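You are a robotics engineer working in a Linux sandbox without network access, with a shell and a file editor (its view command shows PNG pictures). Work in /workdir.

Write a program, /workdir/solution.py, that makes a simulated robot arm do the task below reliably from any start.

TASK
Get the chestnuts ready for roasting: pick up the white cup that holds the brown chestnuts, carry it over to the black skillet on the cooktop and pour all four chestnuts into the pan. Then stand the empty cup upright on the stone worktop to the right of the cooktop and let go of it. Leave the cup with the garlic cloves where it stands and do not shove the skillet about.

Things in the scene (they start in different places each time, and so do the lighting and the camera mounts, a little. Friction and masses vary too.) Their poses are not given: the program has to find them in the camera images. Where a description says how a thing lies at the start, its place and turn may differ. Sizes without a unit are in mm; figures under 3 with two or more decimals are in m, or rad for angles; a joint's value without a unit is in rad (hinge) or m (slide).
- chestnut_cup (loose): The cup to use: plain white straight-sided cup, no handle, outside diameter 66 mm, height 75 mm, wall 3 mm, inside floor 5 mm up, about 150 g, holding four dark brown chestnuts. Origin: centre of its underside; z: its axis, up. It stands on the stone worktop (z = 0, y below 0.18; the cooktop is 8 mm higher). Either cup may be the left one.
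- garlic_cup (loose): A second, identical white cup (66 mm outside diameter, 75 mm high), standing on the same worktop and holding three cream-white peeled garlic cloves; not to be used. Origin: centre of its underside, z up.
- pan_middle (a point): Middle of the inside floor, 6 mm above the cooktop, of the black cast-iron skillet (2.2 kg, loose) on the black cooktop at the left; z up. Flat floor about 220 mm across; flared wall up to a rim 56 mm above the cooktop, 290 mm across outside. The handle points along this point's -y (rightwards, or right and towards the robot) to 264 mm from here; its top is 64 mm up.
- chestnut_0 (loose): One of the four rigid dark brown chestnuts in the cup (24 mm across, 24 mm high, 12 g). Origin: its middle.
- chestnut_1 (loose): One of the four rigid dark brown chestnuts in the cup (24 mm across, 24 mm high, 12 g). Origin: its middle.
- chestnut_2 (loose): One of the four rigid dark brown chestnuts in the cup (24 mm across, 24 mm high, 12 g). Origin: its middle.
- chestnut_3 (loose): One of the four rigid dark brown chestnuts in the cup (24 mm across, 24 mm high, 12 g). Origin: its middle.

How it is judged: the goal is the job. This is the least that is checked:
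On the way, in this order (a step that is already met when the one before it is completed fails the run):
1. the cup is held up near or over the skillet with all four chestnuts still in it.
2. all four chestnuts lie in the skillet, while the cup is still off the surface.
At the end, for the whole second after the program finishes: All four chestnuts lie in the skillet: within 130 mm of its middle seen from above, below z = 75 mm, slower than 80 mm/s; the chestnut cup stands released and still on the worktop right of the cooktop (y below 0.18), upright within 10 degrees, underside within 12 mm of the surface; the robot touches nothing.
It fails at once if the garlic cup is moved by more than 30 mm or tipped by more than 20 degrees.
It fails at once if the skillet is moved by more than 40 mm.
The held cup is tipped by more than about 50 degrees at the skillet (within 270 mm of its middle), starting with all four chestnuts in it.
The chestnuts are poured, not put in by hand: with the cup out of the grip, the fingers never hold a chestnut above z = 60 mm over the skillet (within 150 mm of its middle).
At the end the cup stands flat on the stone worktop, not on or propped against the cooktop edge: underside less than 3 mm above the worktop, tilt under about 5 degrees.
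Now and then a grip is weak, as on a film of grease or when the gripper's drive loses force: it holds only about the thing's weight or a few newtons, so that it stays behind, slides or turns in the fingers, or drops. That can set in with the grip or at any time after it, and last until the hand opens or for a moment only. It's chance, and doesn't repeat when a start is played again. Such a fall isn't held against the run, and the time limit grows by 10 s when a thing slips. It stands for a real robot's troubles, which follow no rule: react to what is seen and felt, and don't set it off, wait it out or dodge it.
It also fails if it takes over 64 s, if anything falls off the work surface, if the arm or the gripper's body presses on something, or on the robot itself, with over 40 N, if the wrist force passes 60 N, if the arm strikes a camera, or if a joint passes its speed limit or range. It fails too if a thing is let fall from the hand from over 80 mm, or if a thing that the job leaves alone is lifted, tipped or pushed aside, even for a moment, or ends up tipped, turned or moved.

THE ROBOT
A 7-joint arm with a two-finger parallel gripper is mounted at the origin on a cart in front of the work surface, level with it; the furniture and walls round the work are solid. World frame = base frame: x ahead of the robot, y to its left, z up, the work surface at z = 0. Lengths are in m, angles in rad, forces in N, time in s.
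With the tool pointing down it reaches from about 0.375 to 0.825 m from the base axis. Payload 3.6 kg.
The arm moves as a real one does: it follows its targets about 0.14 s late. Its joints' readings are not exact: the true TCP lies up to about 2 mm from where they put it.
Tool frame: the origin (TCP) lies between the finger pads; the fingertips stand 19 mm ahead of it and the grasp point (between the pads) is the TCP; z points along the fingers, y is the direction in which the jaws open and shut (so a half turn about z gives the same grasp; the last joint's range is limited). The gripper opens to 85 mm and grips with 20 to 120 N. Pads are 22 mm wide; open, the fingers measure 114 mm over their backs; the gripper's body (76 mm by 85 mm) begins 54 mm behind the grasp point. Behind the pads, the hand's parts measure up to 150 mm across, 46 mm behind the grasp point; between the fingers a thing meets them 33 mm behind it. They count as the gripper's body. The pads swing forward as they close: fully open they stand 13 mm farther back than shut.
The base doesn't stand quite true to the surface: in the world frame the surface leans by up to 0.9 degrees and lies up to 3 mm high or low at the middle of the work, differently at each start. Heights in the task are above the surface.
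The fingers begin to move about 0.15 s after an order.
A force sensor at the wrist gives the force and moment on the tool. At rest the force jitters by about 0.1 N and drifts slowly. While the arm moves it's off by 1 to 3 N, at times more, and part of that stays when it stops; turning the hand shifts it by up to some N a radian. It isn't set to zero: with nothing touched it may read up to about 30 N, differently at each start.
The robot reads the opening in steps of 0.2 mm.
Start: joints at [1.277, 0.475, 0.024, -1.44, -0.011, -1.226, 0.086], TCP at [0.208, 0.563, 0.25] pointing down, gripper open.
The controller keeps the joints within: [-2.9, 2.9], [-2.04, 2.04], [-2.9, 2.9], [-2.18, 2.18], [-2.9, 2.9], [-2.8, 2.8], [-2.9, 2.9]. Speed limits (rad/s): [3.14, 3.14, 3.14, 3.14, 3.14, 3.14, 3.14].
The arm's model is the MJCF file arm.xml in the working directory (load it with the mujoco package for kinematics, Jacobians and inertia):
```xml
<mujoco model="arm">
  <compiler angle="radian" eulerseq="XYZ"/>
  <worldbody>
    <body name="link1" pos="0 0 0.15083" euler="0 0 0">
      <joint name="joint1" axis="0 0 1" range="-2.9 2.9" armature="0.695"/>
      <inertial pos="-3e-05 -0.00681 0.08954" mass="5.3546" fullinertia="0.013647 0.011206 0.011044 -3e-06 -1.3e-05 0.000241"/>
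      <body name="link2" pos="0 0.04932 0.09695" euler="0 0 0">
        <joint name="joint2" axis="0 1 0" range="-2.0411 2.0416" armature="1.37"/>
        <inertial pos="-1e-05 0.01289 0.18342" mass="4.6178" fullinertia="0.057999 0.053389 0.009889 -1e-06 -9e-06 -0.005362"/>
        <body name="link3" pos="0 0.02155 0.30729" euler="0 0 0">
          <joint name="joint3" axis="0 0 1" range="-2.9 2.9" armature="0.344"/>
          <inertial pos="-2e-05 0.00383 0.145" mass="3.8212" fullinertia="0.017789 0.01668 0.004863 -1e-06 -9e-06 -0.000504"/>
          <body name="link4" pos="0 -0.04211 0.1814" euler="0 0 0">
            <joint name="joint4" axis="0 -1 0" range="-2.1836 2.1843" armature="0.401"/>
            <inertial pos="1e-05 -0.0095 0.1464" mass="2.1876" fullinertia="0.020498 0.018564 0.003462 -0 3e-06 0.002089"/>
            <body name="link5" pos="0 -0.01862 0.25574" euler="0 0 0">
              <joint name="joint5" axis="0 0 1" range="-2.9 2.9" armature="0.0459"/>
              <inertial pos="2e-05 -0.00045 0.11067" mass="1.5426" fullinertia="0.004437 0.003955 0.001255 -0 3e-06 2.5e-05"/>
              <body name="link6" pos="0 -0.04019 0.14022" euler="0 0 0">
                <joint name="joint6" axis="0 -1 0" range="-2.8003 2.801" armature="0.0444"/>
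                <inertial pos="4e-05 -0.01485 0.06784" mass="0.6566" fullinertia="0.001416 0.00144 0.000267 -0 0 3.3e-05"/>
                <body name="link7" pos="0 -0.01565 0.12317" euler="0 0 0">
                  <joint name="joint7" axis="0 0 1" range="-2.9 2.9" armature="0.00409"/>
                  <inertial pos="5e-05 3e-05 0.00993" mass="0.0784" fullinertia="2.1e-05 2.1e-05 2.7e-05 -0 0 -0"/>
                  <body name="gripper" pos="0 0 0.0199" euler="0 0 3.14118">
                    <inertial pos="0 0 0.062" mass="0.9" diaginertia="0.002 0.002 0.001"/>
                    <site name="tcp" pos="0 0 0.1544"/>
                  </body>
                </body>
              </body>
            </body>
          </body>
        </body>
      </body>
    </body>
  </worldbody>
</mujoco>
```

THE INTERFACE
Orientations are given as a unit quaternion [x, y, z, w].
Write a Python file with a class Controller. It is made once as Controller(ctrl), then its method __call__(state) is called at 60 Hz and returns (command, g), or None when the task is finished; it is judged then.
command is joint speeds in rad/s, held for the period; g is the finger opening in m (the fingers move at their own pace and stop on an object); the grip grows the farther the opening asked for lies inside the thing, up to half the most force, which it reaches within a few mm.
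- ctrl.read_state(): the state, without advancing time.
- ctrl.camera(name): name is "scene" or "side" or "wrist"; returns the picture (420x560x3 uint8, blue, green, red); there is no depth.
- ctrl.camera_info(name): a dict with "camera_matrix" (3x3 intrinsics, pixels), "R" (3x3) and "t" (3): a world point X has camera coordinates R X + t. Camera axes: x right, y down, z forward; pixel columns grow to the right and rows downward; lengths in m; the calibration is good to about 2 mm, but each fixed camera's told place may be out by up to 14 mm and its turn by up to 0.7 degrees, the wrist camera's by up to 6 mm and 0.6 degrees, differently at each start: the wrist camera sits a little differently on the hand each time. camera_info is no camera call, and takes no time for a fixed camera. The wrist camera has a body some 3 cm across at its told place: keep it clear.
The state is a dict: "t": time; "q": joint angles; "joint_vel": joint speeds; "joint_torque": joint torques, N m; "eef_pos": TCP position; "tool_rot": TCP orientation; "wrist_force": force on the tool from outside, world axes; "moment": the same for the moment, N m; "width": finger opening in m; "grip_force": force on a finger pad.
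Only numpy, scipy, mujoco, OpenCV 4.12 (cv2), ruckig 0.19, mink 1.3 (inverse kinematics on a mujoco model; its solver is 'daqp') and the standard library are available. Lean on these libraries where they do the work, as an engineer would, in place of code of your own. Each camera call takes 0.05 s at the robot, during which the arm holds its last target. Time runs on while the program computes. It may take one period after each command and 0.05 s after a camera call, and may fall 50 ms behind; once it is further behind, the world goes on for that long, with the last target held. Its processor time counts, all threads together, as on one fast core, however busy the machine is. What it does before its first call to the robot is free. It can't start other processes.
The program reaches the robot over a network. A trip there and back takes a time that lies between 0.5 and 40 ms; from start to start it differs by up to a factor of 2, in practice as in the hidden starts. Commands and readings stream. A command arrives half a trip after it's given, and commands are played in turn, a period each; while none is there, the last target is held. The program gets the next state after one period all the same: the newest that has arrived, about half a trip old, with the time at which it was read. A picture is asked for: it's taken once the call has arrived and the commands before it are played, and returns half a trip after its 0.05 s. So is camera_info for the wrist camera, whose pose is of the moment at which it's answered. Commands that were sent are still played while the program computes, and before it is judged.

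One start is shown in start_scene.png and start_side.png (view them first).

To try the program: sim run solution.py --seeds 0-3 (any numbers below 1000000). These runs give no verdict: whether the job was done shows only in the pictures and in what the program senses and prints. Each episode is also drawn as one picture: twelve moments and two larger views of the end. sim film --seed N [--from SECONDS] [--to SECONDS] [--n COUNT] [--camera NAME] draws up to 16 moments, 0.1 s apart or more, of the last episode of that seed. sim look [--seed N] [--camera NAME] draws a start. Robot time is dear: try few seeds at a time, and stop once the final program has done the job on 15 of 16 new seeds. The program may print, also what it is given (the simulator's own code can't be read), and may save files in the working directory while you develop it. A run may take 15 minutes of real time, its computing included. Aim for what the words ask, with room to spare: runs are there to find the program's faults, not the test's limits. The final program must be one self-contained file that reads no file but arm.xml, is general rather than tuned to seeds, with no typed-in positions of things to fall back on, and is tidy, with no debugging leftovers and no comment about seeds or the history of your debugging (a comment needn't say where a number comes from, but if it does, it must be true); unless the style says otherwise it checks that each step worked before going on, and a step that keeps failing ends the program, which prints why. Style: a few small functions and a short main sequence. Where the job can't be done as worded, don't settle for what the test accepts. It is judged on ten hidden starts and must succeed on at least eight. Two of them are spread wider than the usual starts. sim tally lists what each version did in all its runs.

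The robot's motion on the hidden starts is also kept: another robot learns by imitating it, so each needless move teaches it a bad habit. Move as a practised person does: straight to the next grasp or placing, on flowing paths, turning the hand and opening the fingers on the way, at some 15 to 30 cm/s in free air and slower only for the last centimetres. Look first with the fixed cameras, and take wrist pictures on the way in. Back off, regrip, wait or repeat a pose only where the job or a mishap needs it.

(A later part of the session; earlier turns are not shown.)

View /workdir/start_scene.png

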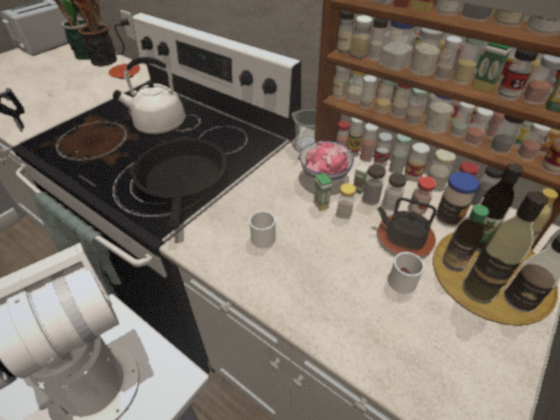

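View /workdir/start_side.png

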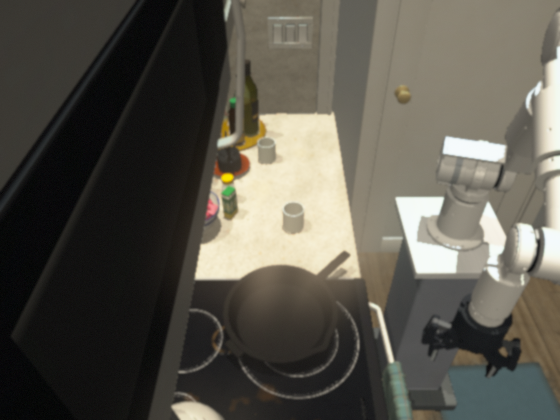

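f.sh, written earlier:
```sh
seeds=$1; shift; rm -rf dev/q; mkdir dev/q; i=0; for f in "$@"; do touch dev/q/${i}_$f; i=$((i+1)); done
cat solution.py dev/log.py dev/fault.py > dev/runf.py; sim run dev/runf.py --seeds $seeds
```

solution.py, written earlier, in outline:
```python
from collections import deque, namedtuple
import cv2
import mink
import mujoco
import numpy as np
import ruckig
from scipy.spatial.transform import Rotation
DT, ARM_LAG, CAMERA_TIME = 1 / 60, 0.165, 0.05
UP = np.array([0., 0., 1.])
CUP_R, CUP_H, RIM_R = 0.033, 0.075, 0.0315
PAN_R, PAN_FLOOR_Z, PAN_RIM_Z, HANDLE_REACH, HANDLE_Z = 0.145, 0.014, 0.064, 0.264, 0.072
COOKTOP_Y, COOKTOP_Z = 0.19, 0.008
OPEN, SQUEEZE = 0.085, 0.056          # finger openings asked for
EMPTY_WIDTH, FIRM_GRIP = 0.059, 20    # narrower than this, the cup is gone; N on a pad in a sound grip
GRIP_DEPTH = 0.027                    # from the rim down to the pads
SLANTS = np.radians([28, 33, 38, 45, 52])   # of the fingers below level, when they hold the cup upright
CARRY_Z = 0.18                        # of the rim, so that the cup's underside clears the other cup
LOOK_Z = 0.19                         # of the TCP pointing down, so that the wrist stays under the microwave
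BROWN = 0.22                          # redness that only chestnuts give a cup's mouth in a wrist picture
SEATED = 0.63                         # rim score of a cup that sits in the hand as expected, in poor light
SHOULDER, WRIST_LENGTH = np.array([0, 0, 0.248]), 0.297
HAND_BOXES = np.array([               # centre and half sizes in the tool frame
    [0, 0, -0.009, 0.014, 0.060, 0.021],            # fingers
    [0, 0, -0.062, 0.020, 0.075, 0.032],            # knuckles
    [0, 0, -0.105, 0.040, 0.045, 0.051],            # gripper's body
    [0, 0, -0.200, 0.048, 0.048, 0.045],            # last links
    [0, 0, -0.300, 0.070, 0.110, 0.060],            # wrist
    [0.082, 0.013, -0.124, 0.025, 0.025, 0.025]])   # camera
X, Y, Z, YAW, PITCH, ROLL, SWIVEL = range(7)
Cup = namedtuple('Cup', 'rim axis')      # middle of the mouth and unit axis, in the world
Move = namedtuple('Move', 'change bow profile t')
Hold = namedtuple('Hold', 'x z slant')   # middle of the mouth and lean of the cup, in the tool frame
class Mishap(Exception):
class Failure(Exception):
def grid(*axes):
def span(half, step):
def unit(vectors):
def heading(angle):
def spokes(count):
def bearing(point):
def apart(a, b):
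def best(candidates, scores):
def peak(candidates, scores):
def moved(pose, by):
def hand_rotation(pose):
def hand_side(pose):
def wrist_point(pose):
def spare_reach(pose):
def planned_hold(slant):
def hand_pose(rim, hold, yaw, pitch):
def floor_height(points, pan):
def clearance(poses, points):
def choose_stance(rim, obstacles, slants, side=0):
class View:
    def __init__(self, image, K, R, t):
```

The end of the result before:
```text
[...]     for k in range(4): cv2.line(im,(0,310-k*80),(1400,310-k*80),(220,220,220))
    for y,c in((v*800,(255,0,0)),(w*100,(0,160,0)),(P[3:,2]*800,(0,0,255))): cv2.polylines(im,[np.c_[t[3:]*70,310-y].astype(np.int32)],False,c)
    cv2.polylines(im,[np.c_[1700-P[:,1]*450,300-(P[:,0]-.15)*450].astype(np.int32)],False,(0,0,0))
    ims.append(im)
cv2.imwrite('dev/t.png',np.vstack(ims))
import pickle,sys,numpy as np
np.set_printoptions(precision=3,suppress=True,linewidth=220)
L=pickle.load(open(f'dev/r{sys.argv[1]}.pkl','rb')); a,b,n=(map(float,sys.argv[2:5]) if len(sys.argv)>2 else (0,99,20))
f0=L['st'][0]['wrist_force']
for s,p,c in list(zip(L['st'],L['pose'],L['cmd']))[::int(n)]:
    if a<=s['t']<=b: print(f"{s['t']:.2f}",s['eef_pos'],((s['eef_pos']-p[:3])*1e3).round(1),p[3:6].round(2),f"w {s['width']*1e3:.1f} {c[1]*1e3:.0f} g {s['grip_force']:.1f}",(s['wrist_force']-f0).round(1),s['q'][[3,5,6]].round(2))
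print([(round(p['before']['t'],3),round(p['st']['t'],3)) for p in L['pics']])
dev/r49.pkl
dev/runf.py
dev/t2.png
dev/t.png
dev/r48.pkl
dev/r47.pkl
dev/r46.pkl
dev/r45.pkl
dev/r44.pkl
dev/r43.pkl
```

```bash
cd /workdir && cat dev/log.py dev/fault.py; sh dev/f.sh 2011-2011 none; ls -t dev/r*.pkl | head -1
```

```bash
cd /workdir && cat > dev/t22.py <<'E'
import pickle,glob,numpy as np
np.set_printoptions(precision=1,suppress=True,linewidth=200)
for i in range(20,51):
    try: L=pickle.load(open(f'dev/r{i}.pkl','rb'))
    except: continue
    S=L['st'];t=np.array([s['t'] for s in S]);F=np.array([s['wrist_force'] for s in S]);z=np.array([s['eef_pos'][2] for s in S])
    from scipy.ndimage import median_filter
    M=median_filter(F,(41,1),mode='nearest');d=np.linalg.norm(F-M,axis=1)
    pt=np.array([p['st']['t'] for p in L['pics']])
    out=[]
    d2=d.copy()
    for _ in range(3):
        k=d2.argmax();out.append(f"t{t[k]:.1f} z{z[k]:.2f} d{d[k]:.1f} n{(d[max(k-10,0):k+10]>d[k]/2).sum()} pic{(t[k]-pt)[np.abs(t[k]-pt).argmin()]:+.2f}");d2[max(k-20,0):k+20]=0
    print(i,out)
E
python dev/t22.py
```

```text

# ---- development logger
import pickle as _pk, os as _os
np.set_printoptions(precision=4,suppress=True,linewidth=200)
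_Base=Controller
class _Ctrl:
    def __init__(s,c,log): s.c,s.log=c,log
    def camera_info(s,n): return s.c.camera_info(n)
    def read_state(s): return s.c.read_state()
    def camera(s,n):
        a=s.c.read_state(); im=s.c.camera(n)
        s.log['pics'].append(dict(name=n,im=im,before=a,st=s.c.read_state(),info=None if n=='wrist' else s.c.camera_info(n),mount=s.owner.arm.mount))
        return im
class Controller(_Base):
    def __init__(s,c):
        s.log=dict(pics=[],st=[],cmd=[],pose=[],qc=[]); w=_Ctrl(c,s.log); w.owner=s; super().__init__(w)
    def hook(s,st,r): return r
    def __call__(s,st):
        try: r=super().__call__(st)
        except Exception:
            import traceback; traceback.print_exc(); r=None
        if r is not None: r=s.hook(st,r)
        if r is None or st['t']>62:
            for n in('scene','side'): s.arm.ctrl.camera(n)
            i=0
            while _os.path.exists(f'/workdir/dev/r{i}.pkl'): i+=1
            _pk.dump(s.log,open(f'/workdir/dev/r{i}.pkl','wb')); print('log',i); return None
        s.log['st'].append(st); s.log['cmd'].append(r); s.log['pose'].append(s.arm.pose.copy()); s.log['qc'].append(s.arm.joints.q.copy())
        return r

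_Logged=Controller
_fl=find_lying_cup;_fs=find_standing_cup;_fh=find_hold
def find_lying_cup(*a): r=_fl(*a); print('  lying',r); return r
def find_standing_cup(*a): r=_fs(*a); print('  standing',r and r.rim); return r
def find_hold(*a): r=_fh(*a); print('  hold',r and np.array(r)*[1e3,1e3,57.3]); return r
class Controller(_Logged):
    def __init__(s,c):
        super().__init__(c); s.f=None; s.t0=None; s.tipped=False
        for n in sorted(_os.listdir('/workdir/dev/q')):
            try: _os.rename('/workdir/dev/q/'+n,'/workdir/dev/claimed'); s.f=n.split('_')[1:]; break
            except OSError: pass
        print('FAULT',s.f)
        if s.f and s.f[0]=='swap':
            f=find_cups; globals()['find_cups']=lambda v:f(v)[::-1]; s.f=None
    def hook(s,st,r):
        if not s.f: return r
        kind,val,opening,dur=s.f[0],*map(float,s.f[1:]); p=s.arm.pose
        s.tipped|=s.arm.holding and abs(p[ROLL])>2.3
        if s.t0 is None and s.arm.holding and dict(z=p[Z]>val,y=p[Y]>val,roll=abs(p[ROLL])>val,unroll=s.tipped and abs(p[ROLL])<val,back=s.tipped and p[Y]<val)[kind]:
            s.t0=st['t']; s.w=st['width']; print('fault at',s.t0)
        if s.t0 is not None and st['t']<s.t0+dur:
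            if r[1]==OPEN: s.f=None
            elif st['grip_force']<.3 and opening<2 and st['t']>s.t0+.5: s.f=None
            else: return r[0],s.w+opening/1e3
        return r
_rs=rim_scores
def find_standing_cup(*a):
    global rim_scores
    L=[]
    def rim_scores(*b): r=_rs(*b); L.append(r.max()); return r
    r=_fs(*a); rim_scores=_rs; print('  standing',r and r.rim,round(float(L[-1]),2)); return r
_fm=fit_mouth
def fit_mouth(*a): r=_fm(*a); print(f'   mouth {r[1]:.2f}',end=''); return r
seed 2011: stopped at 0.15 s: the program stopped with an error, or used up its computing time (0.15 s)
  peaks (forces smoothed over 0.04 s; joint_speed as a share of its limit): {'wrist_N': 0.2, 'joint_speed': 0.0}
  printed:
    Traceback (most recent call last):
      File "/workdir/dev/runf.py", line 743, in __call__
        if r is not None: r=s.hook(st,r)
                            ~~~~~~^^^^^^
      File "/workdir/dev/runf.py", line 768, in hook
        kind,val,opening,dur=s.f[0],*map(float,s.f[1:]); p=s.arm.pose
        ^^^^^^^^^^^^^^^^^^^^
    ValueError: not enough values to unpack (expected 4, got 1)
    FAULT ['none']
1 run
dev/r49.pkl
```

```text
20 ['t11.2 z0.09 d15.5 n8 pic+1.04', 't14.3 z0.05 d9.4 n9 pic-0.10', 't5.0 z0.04 d7.6 n1 pic-0.11']
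21 ['t7.0 z0.15 d13.0 n1 pic-1.01', 't14.6 z0.04 d10.0 n10 pic-0.10', 't4.9 z0.04 d8.6 n13 pic-0.07']
22 ['t8.1 z0.05 d9.0 n9 pic-0.12', 't30.0 z0.04 d8.1 n10 pic-0.13', 't39.8 z0.05 d7.6 n9 pic-1.20']
23 ['t21.9 z0.03 d26.6 n1 pic-0.10', 't27.4 z0.05 d11.6 n12 pic-1.18', 't14.6 z0.19 d7.1 n1 pic-0.55']
24 ['t26.6 z0.03 d22.4 n1 pic-0.10', 't4.3 z0.04 d9.1 n9 pic-0.11', 't8.8 z0.12 d6.9 n1 pic-0.47']
25 ['t4.5 z0.04 d10.6 n10 pic-0.11', 't13.7 z0.04 d4.8 n10 pic-1.13', 't12.4 z0.15 d4.8 n3 pic+0.07']
26 ['t5.2 z0.04 d9.9 n3 pic-0.11', 't16.8 z0.04 d8.7 n9 pic-1.23', 't15.2 z0.15 d5.1 n1 pic+0.12']
27 ['t6.2 z0.05 d8.8 n2 pic-0.10', 't12.2 z0.05 d7.2 n10 pic-0.10', 't15.2 z0.05 d6.9 n9 pic-0.10']
28 ['t4.1 z0.04 d9.5 n10 pic-0.11', 't9.6 z0.04 d7.3 n2 pic-0.10', 't18.4 z0.04 d5.7 n9 pic-1.15']
29 ['t4.7 z0.05 d9.2 n8 pic-0.11', 't13.1 z0.15 d5.3 n2 pic+0.07', 't14.4 z0.05 d4.2 n10 pic-1.13']
30 ['t5.3 z0.05 d8.6 n9 pic-0.11', 't16.7 z0.05 d8.6 n9 pic-1.22', 't6.5 z0.15 d6.6 n1 pic+0.42']
31 ['t4.5 z0.05 d9.0 n12 pic-0.05', 't13.6 z0.05 d5.5 n8 pic-1.18', 't5.5 z0.15 d4.0 n4 pic+0.33']
32 ['t17.4 z0.04 d6.3 n9 pic-1.20', 't5.6 z0.04 d6.2 n9 pic-0.08', 't15.6 z0.15 d4.4 n4 pic+0.07']
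33 ['t12.7 z0.04 d8.7 n11 pic-1.18', 't4.5 z0.04 d6.6 n16 pic+0.05', 't5.3 z0.14 d4.0 n4 pic+0.32']
34 ['t4.3 z0.04 d8.2 n4 pic-0.10', 't12.8 z0.04 d6.4 n8 pic-1.18', 't11.4 z0.14 d5.4 n3 pic+0.38']
35 ['t6.4 z0.05 d6.6 n13 pic+0.26', 't9.9 z0.15 d6.1 n2 pic+0.07', 't17.1 z0.13 d4.2 n2 pic+0.51']
36 ['t5.4 z0.04 d8.9 n7 pic-0.11', 't16.3 z0.04 d6.4 n9 pic-1.18', 't8.5 z0.15 d4.2 n3 pic+0.03']
37 ['t8.4 z0.04 d8.7 n1 pic-0.10', 't4.8 z0.04 d8.6 n9 pic-0.11', 't11.1 z0.15 d4.8 n3 pic+0.08']
38 ['t16.6 z0.04 d15.6 n2 pic-0.10', 't4.3 z0.04 d6.8 n10 pic-0.10', 't19.4 z0.16 d6.1 n1 pic+0.07']
39 ['t16.3 z0.05 d9.5 n11 pic-1.18', 't4.6 z0.04 d6.2 n8 pic-0.10', 't7.9 z0.04 d6.0 n8 pic-0.10']
40 ['t22.9 z0.03 d20.5 n1 pic-0.12', 't4.2 z0.04 d6.8 n10 pic-0.10', 't33.1 z0.04 d5.3 n10 pic-1.13']
41 ['t5.6 z0.04 d9.0 n7 pic-0.10', 't11.8 z0.04 d7.9 n2 pic-0.12', 't6.1 z0.06 d7.3 n1 pic-0.17']
42 ['t5.6 z0.04 d8.1 n8 pic-0.07', 't4.0 z0.16 d7.3 n1 pic-0.32', 't19.5 z0.05 d6.8 n7 pic-1.13']
43 ['t4.4 z0.05 d9.5 n10 pic-0.10', 't13.9 z0.19 d5.9 n2 pic+0.69', 't12.9 z0.19 d3.3 n3 pic-0.33']
44 ['t6.1 z0.05 d6.1 n10 pic-0.10', 't8.0 z0.05 d6.0 n9 pic-1.19', 't14.9 z0.15 d5.4 n3 pic+0.08']
45 ['t8.3 z0.15 d11.1 n3 pic-1.28', 't5.6 z0.05 d8.4 n9 pic-0.10', 't14.4 z0.05 d8.0 n9 pic-0.10']
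46 ['t14.5 z0.05 d11.7 n10 pic-1.07', 't19.1 z0.04 d7.7 n8 pic-0.10', 't4.3 z0.04 d7.2 n10 pic-0.10']
47 ['t5.1 z0.04 d9.6 n10 pic-0.10', 't6.2 z0.14 d8.1 n1 pic+0.37', 't3.6 z0.16 d7.0 n1 pic-0.30']
48 ['t5.5 z0.04 d8.8 n7 pic-0.10', 't9.9 z0.05 d8.3 n7 pic-0.12', 't19.9 z0.15 d5.2 n4 pic+0.23']
49 ['t3.9 z0.05 d10.3 n7 pic-0.10', 't12.0 z0.05 d9.7 n11 pic+1.22', 't11.1 z0.14 d5.2 n2 pic+0.37']
```

```bash
cd /workdir && sh dev/f.sh 2011-2011 | grep -v 'mouth\|standing\|lying'; cat > dev/t23.py <<'E'
import pickle,sys,numpy as np
np.set_printoptions(precision=1,suppress=True,linewidth=200)
L=pickle.load(open(f'dev/r{sys.argv[1]}.pkl','rb'))
S=L['st'];t=np.array([s['t'] for s in S]);F=np.array([s['wrist_force'] for s in S]);P=np.array([s['eef_pos'] for s in S])
pt=[p['st']['t'] for p in L['pics'] if p['name']=='wrist']
print(np.round(pt,2))
a=pt[-2]
for k in np.where((t>a-.25)&(t<a+2.0))[0]: print(f'{t[k]:.3f}',(P[k]*1e3),F[k]-F[0],S[k]['width'],L['cmd'][k][1])
E
python dev/t23.py 50
```

```text
seed 2011: ran (15.91 s, 0.1 s of it while the program computed)
  peaks (forces smoothed over 0.04 s; joint_speed as a share of its limit): {'wrist_N': 5.81, 'joint_speed': 0.52}
  printed:
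    FAULT None
    The chestnuts are in the skillet and the cup stands on the worktop.
    log 50
seed 2011 drawn, picture: /workdir/pics/film_112_2011.png
1 run
[ 0.1  3.1  4.4  5.   6.3  9.1 11.6 14.5]
11.325 [499.5 206.6 149.5] [-0.   0.2 -1.7] 0.06388200000000001 0.056
11.342 [500.7 201.8 149.5] [ 0.1  0.3 -1.2] 0.06388200000000001 0.056
11.358 [502.  196.9 149.5] [ 1.   0.8 -0.9] 0.06388200000000001 0.056
11.375 [503.3 192.1 149.5] [ 0.6  0.5 -1.2] 0.06388200000000001 0.056
11.392 [504.6 187.3 149.5] [-0.1 -0.3 -1.7] 0.06388200000000001 0.056
11.408 [505.9 182.5 149.5] [-0.6 -1.2 -1.5] 0.06388200000000001 0.056
11.425 [507.2 177.7 149.5] [-0.8 -1.  -1.2] 0.06388200000000001 0.056
11.442 [508.4 172.9 149.4] [ 0.1 -1.2 -1. ] 0.06388200000000001 0.056
11.458 [509.7 168.1 149.4] [ 0.3 -1.1 -0.7] 0.06388200000000001 0.056
11.475 [511.  163.3 149.4] [ 0.1 -0.7 -2. ] 0.06388200000000001 0.056
11.492 [512.3 158.5 149.4] [-0.2 -1.1 -2.4] 0.06388200000000001 0.056
11.508 [513.6 153.7 149.4] [-0.2 -0.8 -1.6] 0.06388200000000001 0.056
11.575 [518.7 134.5 149.4] [-1.5  0.  -1. ] 0.06388200000000001 0.056
11.592 [519.9 129.8 149.4] [-0.5  0.3 -1. ] 0.06388200000000001 0.056
11.608 [521.1 125.1 149.4] [ 0.3  0.4 -1.5] 0.06388200000000001 0.056
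11.625 [522.2 120.4 149.3] [ 0.7  0.6 -0.3] 0.06388200000000001 0.056
11.642 [523.1 115.6 148.9] [ 1.7 -0.8 -1. ] 0.06388200000000001 0.056
11.658 [523.6 111.4 148.5] [-3.1 -3.8 -5. ] 0.06388200000000001 0.056
11.675 [524.5 107.9 148.5] [ 0.4 -0.2 -1.3] 0.06388200000000001 0.056
11.692 [525.3 104.6 148.5] [ 3.1 -0.8 -1. ] 0.06388200000000001 0.056
11.708 [525.7 101.6 148.6] [-1.1 -0.3 -1.7] 0.06388200000000001 0.056
11.725 [526.4  98.7 148.7] [-1.4 -0.  -1.9] 0.06388200000000001 0.056
11.742 [527.3  95.8 149. ] [ 0.8 -0.6 -0.9] 0.06388200000000001 0.056
11.758 [528.   92.6 148.9] [ 0.5  0.2 -0.7] 0.06388200000000001 0.056
11.775 [528.6  89.3 148.8] [-0.1 -0.4 -1.2] 0.06388200000000001 0.056
11.792 [529.3  86.1 148.7] [-1.  -0.5 -0.9] 0.06388200000000001 0.056
11.808 [530.1  83.  148.5] [-0.7 -0.1 -1.5] 0.06388200000000001 0.056
11.825 [531.   79.8 148. ] [ 0.2 -1.1 -1.4] 0.06388200000000001 0.056
11.842 [531.8  76.7 147.3] [-0.4 -0.8 -1.9] 0.06388200000000001 0.056
11.858 [532.7  73.6 146.5] [ 0.1 -0.9 -1.5] 0.06388200000000001 0.056
11.875 [533.5  70.6 145.4] [ 0.5 -0.7 -0.5] 0.06388200000000001 0.056
11.892 [534.3  67.6 144. ] [ 0.9 -1.2  0.1] 0.06388200000000001 0.056
11.908 [534.9  64.6 142.3] [ 0.4 -1.5 -0.5] 0.06388200000000001 0.056
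11.925 [535.3  62.2 140.3] [-1.7 -4.3 -1.5] 0.06388200000000001 0.056
11.942 [535.8  60.5 138.5] [-0.2 -2.6  1.1] 0.06388200000000001 0.056
11.958 [536.3  59.4 136.4] [ 0.5 -2.3 -0.1] 0.06388200000000001 0.056
11.975 [536.7  58.7 134.2] [ 0.3 -1.4  0.3] 0.06388200000000001 0.056
11.992 [537.   58.2 131.9] [-0.3 -1.1  0.1] 0.06388200000000001 0.056
12.008 [537.2  57.8 129.4] [ 0.3 -0.7  0.5] 0.06388200000000001 0.056
12.025 [537.5  57.5 126.7] [-0.  -1.6 -0.6] 0.06388200000000001 0.056
12.042 [537.7  57.3 123.9] [ 0.7 -0.8 -0.6] 0.06388200000000001 0.056
12.058 [537.8  57.3 121.1] [ 0.1 -1.1 -0.5] 0.06388200000000001 0.056
12.075 [538.   57.3 118.2] [-0.5 -1.4 -0.2] 0.06388200000000001 0.056
12.092 [538.2  57.5 115.3] [ 0.1 -1.1  0.5] 0.06388200000000001 0.056
12.108 [538.3  57.8 112.3] [-0.  -1.2 -0.2] 0.06388200000000001 0.056
12.125 [538.5  58.2 109.4] [ 0.4 -0.3 -0.3] 0.06388200000000001 0.056
12.142 [538.6  58.7 106.4] [-0.2 -0.2 -1.2] 0.06388200000000001 0.056
12.158 [538.8  59.1 103.4] [ 0.3  0.5 -0.6] 0.06388200000000001 0.056
12.175 [538.8  59.3 100.2] [ 0.8 -0.5 -1.2] 0.06388200000000001 0.056
12.192 [538.8  59.6  97.1] [ 0.5  0.1 -1.4] 0.06388200000000001 0.056
12.208 [538.9  59.9  94.1] [-0.4  0.  -1.3] 0.06388200000000001 0.056
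12.225 [538.9  60.2  91.1] [-0.4 -0.4 -1.6] 0.06388200000000001 0.056
12.242 [538.9  60.5  88.2] [-0.7  0.  -2. ] 0.06388200000000001 0.056
12.258 [538.9  60.8  85.3] [-0.6 -0.3 -2.1] 0.06388200000000001 0.056
12.275 [538.9  61.1  82.6] [-0.1 -0.7 -1.6] 0.06388200000000001 0.056
12.292 [538.8  61.4  80. ] [-0.6 -0.7 -1.2] 0.06388200000000001 0.056
12.308 [538.9  61.7  77.5] [-0.3 -0.3 -1.9] 0.06388200000000001 0.056
12.325 [538.8  62.   75.2] [-0.  -0.8 -2.3] 0.06388200000000001 0.056
12.342 [538.8  62.3  73.1] [-0.5  0.1 -1.8] 0.06388200000000001 0.056
12.358 [538.9  62.5  71.2] [-0.   0.9 -2.5] 0.06388200000000001 0.056
12.375 [538.9  62.4  69.5] [ 0.1  1.2 -2.1] 0.06388200000000001 0.056
12.392 [539.   62.1  67.9] [-0.1  0.3 -2. ] 0.06388200000000001 0.056
12.408 [539.1  61.7  66.4] [ 0.2 -0.7 -1.5] 0.06388200000000001 0.056
12.425 [539.2  61.3  65.1] [ 0.1 -0.6 -1.9] 0.06388200000000001 0.056
12.442 [539.3  61.   63.9] [-0.3 -0.7 -2.1] 0.06388200000000001 0.056
12.458 [539.5  60.6  62.8] [-0.2 -0.2 -2.2] 0.06388200000000001 0.056
12.475 [539.6  60.3  61.9] [-0.3 -0.2 -1.6] 0.06388200000000001 0.056
12.492 [539.7  60.1  61. ] [-0.3  0.1 -1.7] 0.06388200000000001 0.056
12.508 [539.8  59.8  60.1] [-0.1 -0.2 -1.2] 0.06388200000000001 0.056
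12.525 [539.8  59.5  59.2] [-0.3 -0.3 -1.3] 0.06388200000000001 0.056
12.542 [539.9  59.2  58.4] [-0.3 -0.2 -1.1] 0.06388200000000001 0.056
12.558 [539.9  58.8  57.6] [-0.3 -0.5 -1.5] 0.06388200000000001 0.056
12.575 [540.   58.5  56.8] [-0.4 -0.5 -1.4] 0.06388200000000001 0.056
12.592 [540.   58.1  55.9] [-1.1 -0.3 -1.4] 0.06388200000000001 0.056
12.608 [540.   57.7  55.1] [-0.8 -0.4 -1.3] 0.06388200000000001 0.056
12.625 [540.   57.4  54.3] [-1.  -0.9 -1.3] 0.06388200000000001 0.056
12.642 [540.   57.1  53.5] [-0.9 -0.5 -1.4] 0.06388200000000001 0.056
12.658 [539.9  56.8  52.7] [-0.5 -0.5 -1.4] 0.06388200000000001 0.056
12.675 [539.9  56.6  51.9] [-0.3  0.  -1.2] 0.06388200000000001 0.056
12.692 [539.9  56.4  51.2] [-0.2 -0.2 -1.1] 0.06388200000000001 0.056
12.708 [539.8  56.2  50.5] [-0.  -0.2 -1. ] 0.06388200000000001 0.056
12.725 [539.8  56.1  49.8] [ 0.1 -0.3 -1. ] 0.06388200000000001 0.056
12.742 [539.7  55.9  49.1] [ 0.2 -0.2 -1.4] 0.06388200000000001 0.056
12.758 [539.7  55.8  48.5] [ 0.1 -0.5 -1.3] 0.06388200000000001 0.056
12.775 [539.6  55.7  48. ] [ 0.2  0.  -1.3] 0.06388200000000001 0.056
12.792 [539.6  55.6  47.5] [-0.3 -0.3 -1.6] 0.06388200000000001 0.056
12.808 [539.5  55.6  47.1] [-0.1 -0.3 -1.6] 0.06388200000000001 0.056
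12.825 [539.5  55.5  46.7] [-0.4 -0.4 -2. ] 0.06388200000000001 0.056
12.842 [539.5  55.5  46.4] [-0.1 -0.7 -2. ] 0.06388200000000001 0.056
12.858 [539.4  55.5  46.2] [-0.2 -0.7 -1.5] 0.06388200000000001 0.056
12.875 [539.4  55.5  45.9] [-0.1 -0.7 -1.5] 0.06388200000000001 0.056
12.892 [539.4  55.5  45.8] [-0.1 -0.8 -1.2] 0.06388200000000001 0.056
12.908 [539.4  55.5  45.6] [-0.1 -0.8 -1.4] 0.06388200000000001 0.056
12.925 [539.3  55.6  45.5] [ 0.  -0.6 -1.4] 0.06388200000000001 0.056
12.942 [539.3  55.6  45.4] [-0.1 -0.6 -1.6] 0.06388200000000001 0.056
12.958 [539.3  55.6  45.3] [-0.1 -0.7 -1.3] 0.06388200000000001 0.056
12.975 [539.3  55.6  45.2] [-0.1 -0.5 -1.4] 0.06388200000000001 0.056
12.992 [539.3  55.6  45.1] [ 0.  -0.6 -1.1] 0.06388200000000001 0.056
13.008 [539.2  55.6  45.1] [-0.1 -0.6 -1.3] 0.06388200000000001 0.056
13.025 [539.2  55.6  45. ] [ 0.1 -0.6 -1.2] 0.06388200000000001 0.056
13.042 [539.2  55.6  45. ] [-0.  -0.7 -1.2] 0.06388200000000001 0.056
13.058 [539.2  55.6  44.9] [-0.1 -0.6 -1.1] 0.06388200000000001 0.056
13.075 [539.2  55.6  44.9] [ 0.  -1.  -1.1] 0.06388200000000001 0.056
13.092 [539.2  55.6  44.9] [ 0.2 -1.  -0.8] 0.06388200000000001 0.056
13.108 [539.2  55.6  44.9] [ 0.1 -1.2 -0.5] 0.06388200000000001 0.056
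13.125 [539.2  55.6  44.9] [-0.2 -1.1 -0.1] 0.06388200000000001 0.056
13.142 [539.2  55.6  44.8] [-0.2 -1.2  0.4] 0.06388200000000001 0.056
13.158 [539.2  55.7  44.8] [-0.4 -1.3  0.9] 0.06388200000000001 0.056
13.175 [539.3  55.7  44.8] [-0.5 -1.1  1.8] 0.06388200000000001 0.085
13.192 [539.3  55.7  44.7] [-0.8 -1.4  2.8] 0.06388200000000001 0.085
13.208 [539.4  55.7  44.7] [-1.  -1.3  4.3] 0.06388200000000001 0.085
13.225 [539.4  55.7  44.6] [-1.3 -1.9  5.6] 0.06388200000000001 0.085
13.242 [539.4  55.7  44.6] [-1.5 -2.   6.3] 0.06388200000000001 0.085
13.258 [539.4  55.7  44.6] [-1.3 -1.9  6.6] 0.06388200000000001 0.085
13.275 [539.4  55.6  44.6] [-1.7 -1.1  6.3] 0.06388200000000001 0.085
13.292 [539.4  55.6  44.6] [-1.7 -0.8  6.1] 0.06388200000000001 0.085
13.308 [539.4  55.6  44.6] [-1.6 -0.3  5.8] 0.06388200000000001 0.085
13.325 [539.4  55.6  44.6] [-1.7 -0.2  5.5] 0.06388200000000001 0.085
13.342 [539.5  55.5  44.5] [-0.3 -0.7  0.9] 0.065205 0.085
13.358 [539.6  55.6  44.4] [-0.3 -1.1  0.9] 0.06728400000000001 0.085
13.375 [539.6  55.7  44.4] [-0.1 -0.1  0.8] 0.069552 0.085
13.392 [539.7  55.7  44.4] [-0.1 -0.8  0.8] 0.072009 0.085
13.408 [539.7  55.8  44.5] [-0.   0.3  1. ] 0.07427700000000001 0.085
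13.425 [539.7  55.8  44.4] [-0.2  0.2  0.8] 0.07635600000000001 0.085
13.442 [539.6  55.7  44.4] [-0.4  0.2  0.8] 0.078624 0.085
13.458 [539.6  55.5  44.4] [-0.6 -0.5  0.5] 0.08070300000000001 0.085
13.475 [539.5  55.4  44.3] [-0.3 -0.4  0.7] 0.082971 0.085
13.492 [539.5  55.4  44.3] [-0.3 -0.4  0.8] 0.08429400000000001 0.085
13.508 [539.4  55.3  44.3] [-0.3 -0.7  0.7] 0.084861 0.085
13.525 [539.4  55.3  44.3] [-0.1 -0.7  0.5] 0.084861 0.085
13.542 [539.3  55.3  44.2] [ 0.1 -0.5  0.5] 0.08505 0.085
```

```bash
cd /workdir && cat > dev/t24.py <<'E'
import pickle,sys,numpy as np
np.set_printoptions(precision=2,suppress=True,linewidth=200)
for i in (map(int,sys.argv[1:]) if sys.argv[1:] else range(20,51)):
    L=pickle.load(open(f'dev/r{i}.pkl','rb'))
    S=L['st'];t=np.array([s['t'] for s in S]);V=np.array([s['joint_vel'] for s in S]);G=np.array([s['grip_force'] for s in S]);c=np.array([x[1] for x in L['cmd']]);W=np.array([s['width'] for s in S])
    ks=np.where((c[1:]<0.084)&(c[:-1]>=0.084))[0]
    print(i,[f"{abs(V[k:k+45,6]).max():.2f}@{abs(V[k:k+45,6]).argmax()} g{(G[k:k+60]>20).argmax()}" for k in ks])
    if sys.argv[1:]:
        k=ks[0]
        for j in range(k+8,k+45): print(f'  {t[j]:.3f} c{c[j]*1e3:.1f} w{W[j]*1e3:.1f} g{G[j]:.1f}',V[j,4:],S[j]['wrist_force']-S[k]['wrist_force'])
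E
python dev/t24.py; python dev/t24.py 49; cat dev/ed.py; sim tally | tail -30
```

```text
20 ['0.50@18 g20', '0.71@27 g19']
21 ['0.21@44 g20', '0.21@44 g19']
22 ['0.11@39 g20', '0.11@44 g20']
23 ['0.23@19 g20', '0.48@19 g19']
24 ['0.26@19 g20', '0.35@19 g19', '0.53@19 g20']
25 ['0.13@44 g19']
26 ['0.20@44 g20']
27 ['0.37@19 g20', '0.08@33 g20', '0.62@19 g20', '0.35@19 g20', '0.52@19 g20']
28 ['1.55@42 g19', '0.12@20 g20']
29 ['0.17@44 g19']
30 ['0.72@18 g19']
31 ['0.24@44 g19']
32 ['0.38@19 g20']
33 ['0.10@44 g20']
34 ['0.40@19 g20']
35 ['0.22@44 g20']
36 ['0.25@44 g19']
37 ['0.25@44 g20', '0.23@44 g20']
38 ['0.42@18 g20', '0.34@19 g19']
39 ['0.22@27 g20', '0.38@19 g20']
40 ['0.33@19 g20', '0.31@44 g19']
41 ['0.73@30 g19', '0.20@44 g20']
42 ['0.39@27 g20', '0.22@44 g20']
43 ['0.14@44 g19']
44 ['0.22@44 g20', '0.21@44 g20']
45 ['0.25@44 g19', '0.24@44 g19']
46 ['0.30@19 g20', '0.61@18 g19']
47 ['0.21@44 g19']
48 ['0.34@18 g19', '0.34@18 g19']
49 ['0.81@26 g19']
50 ['0.19@44 g20']
49 ['0.81@26 g19']
  3.742 c56.0 w85.0 g0.0 [-0.02  0.04  0.02] [-0.22  0.04 -0.31]
  3.758 c56.0 w85.0 g0.0 [-0.01  0.04  0.02] [-0.33 -0.25 -0.39]
  3.775 c56.0 w85.0 g0.0 [-0.01  0.03  0.02] [-0.3  -0.45 -0.11]
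  3.792 c56.0 w83.5 g0.0 [-0.01  0.03  0.01] [-0.23 -0.46 -0.1 ]
  3.808 c56.0 w81.6 g0.0 [-0.01  0.03  0.01] [-0.18 -0.52  0.23]
  3.825 c56.0 w79.4 g0.0 [-0.01  0.03  0.01] [-0.32 -0.24 -0.2 ]
  3.842 c56.0 w77.3 g0.0 [-0.01  0.02  0.01] [-0.41 -0.42 -0.03]
  3.858 c56.0 w75.0 g0.0 [-0.    0.02  0.  ] [-0.29 -0.44  0.35]
  3.875 c56.0 w72.8 g0.0 [-0.    0.02  0.  ] [-0.08 -0.5  -0.15]
  3.892 c56.0 w70.5 g0.0 [-0.    0.02  0.  ] [ 0.01 -0.39  0.03]
  3.908 c56.0 w68.2 g0.5 [-0.01  0.02 -0.12] [ 3.02 -1.07  1.5 ]
  3.925 c56.0 w65.8 g29.2 [-0.08 -0.1  -0.16] [-0.66  5.23  8.89]
  3.942 c56.0 w65.0 g65.5 [-0.03  0.02  0.02] [-0.11 -2.4   5.95]
  3.958 c56.0 w65.0 g65.4 [-0.   -0.02  0.01] [-0.25 -1.56  6.46]
  3.975 c56.0 w65.0 g65.6 [-0.02 -0.    0.02] [ 0.45 -1.76  7.08]
  4.042 c56.0 w65.0 g65.5 [-0. -0.  0.] [ 0.23 -2.33  6.66]
  4.058 c56.0 w65.0 g65.5 [ 0.  0. -0.] [ 0.05 -2.27  6.44]
  4.075 c56.0 w65.0 g65.5 [ 0.  0. -0.] [-0.16 -2.03  6.22]
  4.092 c56.0 w63.5 g71.2 [0.04 0.05 0.81] [ 1.92 -1.69  0.36]
  4.108 c56.0 w63.5 g71.5 [-0.01  0.01  0.01] [ 0.71 -1.53  2.95]
  4.125 c56.0 w63.5 g71.5 [ 0.01  0.   -0.  ] [-0.45 -1.28  2.57]
  4.142 c56.0 w63.5 g71.5 [-0.    0.01 -0.01] [-0.84 -0.9   2.36]
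  4.158 c56.0 w63.5 g71.4 [-0.01 -0.    0.02] [-0.67 -0.38  3.14]
  4.175 c56.0 w63.5 g71.4 [0.   0.   0.01] [-0.56 -1.04  3.33]
  4.192 c56.0 w63.5 g71.5 [0.   0.   0.01] [-0.63 -1.03  2.71]
  4.208 c56.0 w63.5 g71.5 [ 0.  0. -0.] [-0.69 -0.95  2.63]
  4.225 c56.0 w63.5 g71.5 [-0. -0.  0.] [-0.49 -1.09  2.76]
  4.242 c56.0 w63.5 g71.4 [ 0.  0. -0.] [-0.41 -1.22  2.85]
  4.258 c56.0 w63.5 g71.5 [0. 0. 0.] [-0.47 -1.23  1.97]
  4.275 c56.0 w63.5 g71.5 [0.03 0.01 0.  ] [-0.51 -1.41  0.38]
  4.292 c56.0 w63.5 g71.4 [ 0.04  0.   -0.04] [-0.31 -0.16 -3.15]
  4.308 c56.0 w63.5 g71.3 [ 0.01 -0.06 -0.05] [-0.5   0.25 -3.82]
  4.325 c56.0 w63.5 g71.3 [ 0.01 -0.11 -0.07] [-0.54  0.12 -3.24]
  4.342 c56.0 w63.5 g71.3 [ 0.   -0.14 -0.08] [-0.59  0.16 -3.28]
  4.358 c56.0 w63.5 g71.3 [ 0.   -0.16 -0.09] [-0.44  0.61 -3.22]
  4.375 c56.0 w63.5 g71.3 [ 0.   -0.18 -0.1 ] [-0.23  0.44 -3.08]
  4.392 c56.0 w63.5 g71.3 [ 0.   -0.2  -0.12] [-0.37  0.54 -3.22]
s=open('solution.py').read()
def rep(a,b):
    global s
    assert a in s,a
    s=s.replace(a,b)
def between(a,b,new):
    global s
    i=s.index(a);j=s.index(b,i);s=s[:i]+new+s[j:]
def save(): open('solution.py','w').write(s)
versions 1-2: 44 runs
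version 3, dev/run.py: 2 runs, on seeds 0-1; peak wrist force 7 N, highest fall 49 mm, largest shift of a thing to be left alone 0 mm
version 4, dev/run.py: 8 runs, on seeds 2-9; peak wrist force 8 N, highest fall 67 mm, largest shift of a thing to be left alone 0 mm
version 5, dev/runf.py: 4 runs, on seeds 10-13; peak wrist force 28 N, highest fall 91 mm, largest shift of a thing to be left alone 6 mm
version 6, dev/up.py: 1 runs, on seeds 0; peak wrist force 2 N, highest fall 0 mm, largest shift of a thing to be left alone 0 mm
version 7, dev/runf.py: 4 runs, on seeds 12,14-16; peak wrist force 12 N, highest fall 76 mm, largest shift of a thing to be left alone 3 mm
version 8, dev/runf.py: 6 runs, on seeds 17-22; peak wrist force 19 N, highest fall 67 mm, largest shift of a thing to be left alone 459 mm
version 9, dev/runf.py: 8 runs, on seeds 106-107,110-111,116-117,123-124; peak wrist force 8 N, highest fall 56 mm, largest shift of a thing to be left alone 0 mm
version 10, dev/runf.py: 4 runs, on seeds 111,121,128,136; peak wrist force 8 N, highest fall 54 mm, largest shift of a thing to be left alone 0 mm
version 11, dev/runf.py: 6 runs, on seeds 30-35; peak wrist force 9 N, highest fall 67 mm, largest shift of a thing to be left alone 0 mm
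version 12, dev/runf.py: 6 runs, on seeds 33,36-40; peak wrist force 11 N, highest fall 61 mm, largest shift of a thing to be left alone 0 mm
version 13, solution.py as it stands: 16 runs, on seeds 2000-2015; peak wrist force 12 N, highest fall 76 mm, largest shift of a thing to be left alone 0 mm
version 14, dev/runf.py: 3 runs, on seeds 2000,2011; peak wrist force 8 N, highest fall 58 mm, largest shift of a thing to be left alone 0 mm
```

```bash
cd /workdir && cat dev/kin.py | head -70; cat > dev/t25.py <<'E'
import pickle,sys,numpy as np
sys.path.insert(0,'.')
from solution import *
np.set_printoptions(precision=3,suppress=True,linewidth=200)
for i in map(int,sys.argv[1:]):
    L=pickle.load(open(f'dev/r{i}.pkl','rb'));S=L['st'];h=planned_hold(SLANTS[0]);print(i)
    last=0
    for s in S:
        R=Rotation.from_quat(s['tool_rot']).as_matrix();p=s['eef_pos']
        ax=R@[np.cos(h.slant),0,-np.sin(h.slant)];tilt=np.degrees(np.arccos(ax[2]))
        if s['width']<.07 and tilt>last+8:
            last=tilt;m=p+R@[h.x,0,h.z]
            cam=p+R@HAND_BOXES[-1,:3]
            low=[(p+R@b[:3])[2]-abs(R[2])@b[3:] for b in HAND_BOXES]
            print(f"  t{s['t']:.2f} tilt{tilt:.0f} tcp{p[2]:.3f} lip{m[2]-.03*np.sin(np.radians(tilt)):.3f} base{(m-ax*CUP_H)[2]-.033*np.sin(np.radians(tilt)):.3f} cam{cam[2]:.3f}",np.array(low))
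E
python dev/t25.py 50 49; sim film --seed 2011 --from 7.2 --to 8.7 --n 16 --camera wrist
```

```text
import sys; sys.path.insert(0,'.')
import solution as S
from solution import *
from multiprocessing import Pool
np.set_printoptions(precision=2,suppress=True,linewidth=220)
def run(seed):
    r=np.random.default_rng(seed)
    while 1:
        a=np.array([r.uniform(.38,.63),r.uniform(-.2,.05),.075]);b=np.array([r.uniform(.37,.6),r.uniform(-.43,-.17),.075]);pan=np.array([r.uniform(.46,.6),r.uniform(.27,.45),.064]);h=heading(np.radians(r.uniform(-175,-110)))
        if apart(a,b)>.11 and apart(a,pan+.264*h)>.09:break
    cup,gar=(a,b) if r.random()<.5 else (b,a)
    S.find_cups=lambda v:(cup,gar);S.find_pan=lambda v:[pan,pan];S.find_handle=lambda *a:h;S.find_pads=lambda v:np.zeros(3)
    S.find_standing_cup=lambda *a:Cup(cup,UP);S.find_hold=lambda v,h:h;S.fit_mouth=lambda v,h:(h,1);S.holds_chestnuts=lambda *a:False;S.count_chestnuts=lambda *a:4
    n=[0]
    def red(*a): n[0]+=1; return 1 if n[0]==1 else 0
    S.redness=red;S.print=lambda *a:None
    class C:
        def camera(s,n): return np.zeros((4,4,3),np.uint8)
        def camera_info(s,n): return dict(camera_matrix=np.eye(3),R=np.eye(3),t=np.zeros(3))
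        def read_state(s): return st
    c=Controller(C());cfg=mink.Configuration(c.arm.joints.model);q=np.array([1.277,.475,.024,-1.44,-.011,-1.226,.086]);Q=[];P=[];E=[];t=0;g=OPEN;hist=[q]*10;H=[]
    while 1:
        cfg.update(hist[-10]);T=cfg.get_transform_frame_to_world('tcp','site')
        st=dict(t=t,q=hist[-10],joint_vel=np.ones(7),eef_pos=T.translation(),tool_rot=np.roll(T.rotation().wxyz,-1),width=max(g,.065),grip_force=60*(g<.06),wrist_force=np.array([0,0,4.*(t>9 and T.translation()[2]<.051)]))
        o=c(st)
        if o is None:break
        q=q+o[0]*DT;g=o[1];t+=DT;hist.append(q);Q.append(q);P.append(c.arm.pose);E.append(np.linalg.norm(c.arm.hand_task.compute_error(c.arm.joints)*[1,1,1,.1,.1,.1]));H.append(c.arm.holding)
    Q=np.array(Q);P=np.array(P)[::3];H=np.array(H)[::3]
    panp=np.vstack([pan+PAN_R*spokes(72),pan+.13*spokes(72),pan+.12*spokes(72)-.025*UP]+[pan+x*spokes(40)-.05*UP for x in(.11,.08,.05)]+[pan+np.outer(np.linspace(.15,.264,9),h)+.008*UP])
    k=np.argmax(H)
    cam=P[:,:3]+hand_rotation(P)@HAND_BOXES[-1,:3]
    cyl=[(.69,-.08,.024,.11),(.70,-.16,.023,.1),(.72,-.32,.06,.075),(.72,-.32,.03,.14),(.70,-.245,.012,.09),(.81,-.03,.09,.1),(.68,-.55,.04,.3),(.70,-.45,.03,.2)]
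    cl=np.vstack([np.r_[x,y,z]+rr*spokes(12) for x,y,rr,hh in cyl for z in (hh,hh/2)])
    cupc=min(np.hypot(np.maximum(apart(P[H],np.array(c[:2]))-c[2]-.036,0),np.maximum(P[H][:,Z]-.048-c[3],0)).min() for c in cyl)
    early=P[:k][P[:k,Z]>.12]
    return [seed,t,np.degrees(P[k,YAW]-bearing(P[k])),np.degrees(P[k,PITCH]),max(E)*1e3,np.abs(np.diff(Q,axis=0)).max()/DT,abs(Q[:,3]).max(),abs(Q[:,6]).max(),abs(Q[:,5]).min(),1e3*clearance(P,panp).min(),1e3*np.linalg.norm(cam[:,None]-panp,axis=-1).min(),1e3*clearance(P,gar+CUP_R*spokes(16)).min(),1e3*clearance(early,cup+CUP_R*spokes(16)).min(),np.linalg.norm(np.diff(P[:,:3],axis=0),axis=1).max()*20,(P[abs(P[:,Y]+.1)<.2,X].max()-max(cup[0],.55)),1e3*clearance(P,cl).min(),1e3*cupc,*cup[:2],*pan[:2]]
R=np.array(Pool(4).map(run,range(300)))
N='seed t relyaw slant err vmax j4 j7 j6min pan camcentre garlic cup speed xover handcl cupcl'.split()
for i,n in enumerate(N): print(n,np.percentile(R[:,i],[0,5,50,95,100]))
print(N)
for i,sg in((15,1),(16,1)): print(N[i]);print(R[np.argsort(sg*R[:,i])[:8]][:,[0,2,14,15,16,17,18,19,20]])
50
  t6.84 tilt8 tcp0.146 lip0.171 base0.096 cam0.273 [0.12  0.132 0.129 0.168 0.178 0.236]
  t6.99 tilt17 tcp0.145 lip0.165 base0.092 cam0.266 [0.111 0.12  0.122 0.159 0.16  0.226]
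  t7.12 tilt26 tcp0.144 lip0.157 base0.089 cam0.256 [0.102 0.108 0.116 0.152 0.143 0.215]
  t7.24 tilt34 tcp0.143 lip0.150 base0.087 cam0.246 [0.094 0.099 0.112 0.146 0.131 0.204]
  t7.36 tilt43 tcp0.142 lip0.143 base0.086 cam0.234 [0.088 0.091 0.109 0.142 0.121 0.191]
  t7.47 tilt51 tcp0.141 lip0.136 base0.087 cam0.220 [0.083 0.084 0.107 0.14  0.114 0.178]
  t7.59 tilt60 tcp0.139 lip0.129 base0.088 cam0.205 [0.079 0.079 0.106 0.139 0.11  0.165]
  t7.71 tilt68 tcp0.138 lip0.122 base0.091 cam0.190 [0.076 0.076 0.108 0.14  0.11  0.152]
  t7.83 tilt76 tcp0.136 lip0.115 base0.095 cam0.174 [0.075 0.075 0.11  0.142 0.112 0.14 ]
  t7.94 tilt85 tcp0.135 lip0.109 base0.099 cam0.158 [0.073 0.073 0.108 0.138 0.107 0.124]
  t8.06 tilt93 tcp0.133 lip0.103 base0.104 cam0.143 [0.071 0.07  0.1   0.129 0.094 0.106]
  t8.19 tilt102 tcp0.132 lip0.098 base0.111 cam0.126 [0.07  0.068 0.094 0.119 0.083 0.087]
  t8.32 tilt110 tcp0.130 lip0.094 base0.117 cam0.111 [0.072 0.069 0.089 0.112 0.077 0.071]
  t8.47 tilt118 tcp0.129 lip0.091 base0.124 cam0.098 [0.076 0.073 0.086 0.107 0.074 0.057]
  t8.84 tilt126 tcp0.127 lip0.088 base0.130 cam0.086 [0.081 0.08  0.085 0.104 0.076 0.046]
49
  t6.21 tilt8 tcp0.151 lip0.176 base0.101 cam0.288 [0.126 0.142 0.141 0.188 0.208 0.25 ]
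  t6.38 tilt16 tcp0.148 lip0.168 base0.095 cam0.282 [0.114 0.127 0.131 0.175 0.184 0.242]
  t6.51 tilt25 tcp0.146 lip0.160 base0.091 cam0.275 [0.104 0.114 0.123 0.165 0.163 0.233]
  t6.62 tilt34 tcp0.144 lip0.152 base0.088 cam0.266 [0.096 0.103 0.116 0.156 0.147 0.223]
  t6.74 tilt42 tcp0.142 lip0.144 base0.086 cam0.255 [0.088 0.093 0.112 0.15  0.133 0.212]
  t6.86 tilt51 tcp0.140 lip0.136 base0.086 cam0.242 [0.082 0.086 0.109 0.145 0.123 0.201]
  t6.97 tilt59 tcp0.138 lip0.128 base0.087 cam0.229 [0.078 0.08  0.107 0.142 0.116 0.188]
  t7.09 tilt68 tcp0.136 lip0.120 base0.089 cam0.213 [0.075 0.076 0.107 0.141 0.112 0.176]
  t7.21 tilt76 tcp0.134 lip0.113 base0.093 cam0.197 [0.073 0.074 0.108 0.141 0.112 0.163]
  t7.33 tilt85 tcp0.132 lip0.106 base0.097 cam0.180 [0.071 0.07  0.105 0.135 0.104 0.146]
  t7.44 tilt93 tcp0.131 lip0.100 base0.102 cam0.162 [0.068 0.066 0.097 0.123 0.087 0.125]
  t7.56 tilt102 tcp0.129 lip0.095 base0.107 cam0.144 [0.067 0.064 0.089 0.112 0.074 0.106]
  t7.67 tilt110 tcp0.127 lip0.091 base0.113 cam0.127 [0.068 0.063 0.084 0.104 0.064 0.087]
  t7.81 tilt118 tcp0.125 lip0.087 base0.119 cam0.110 [0.07  0.065 0.079 0.096 0.058 0.07 ]
  t8.01 tilt126 tcp0.123 lip0.084 base0.126 cam0.093 [0.075 0.07  0.077 0.09  0.055 0.053]
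picture: /workdir/pics/part_6_2011.png
```

View /workdir/pics/part_6_2011.png

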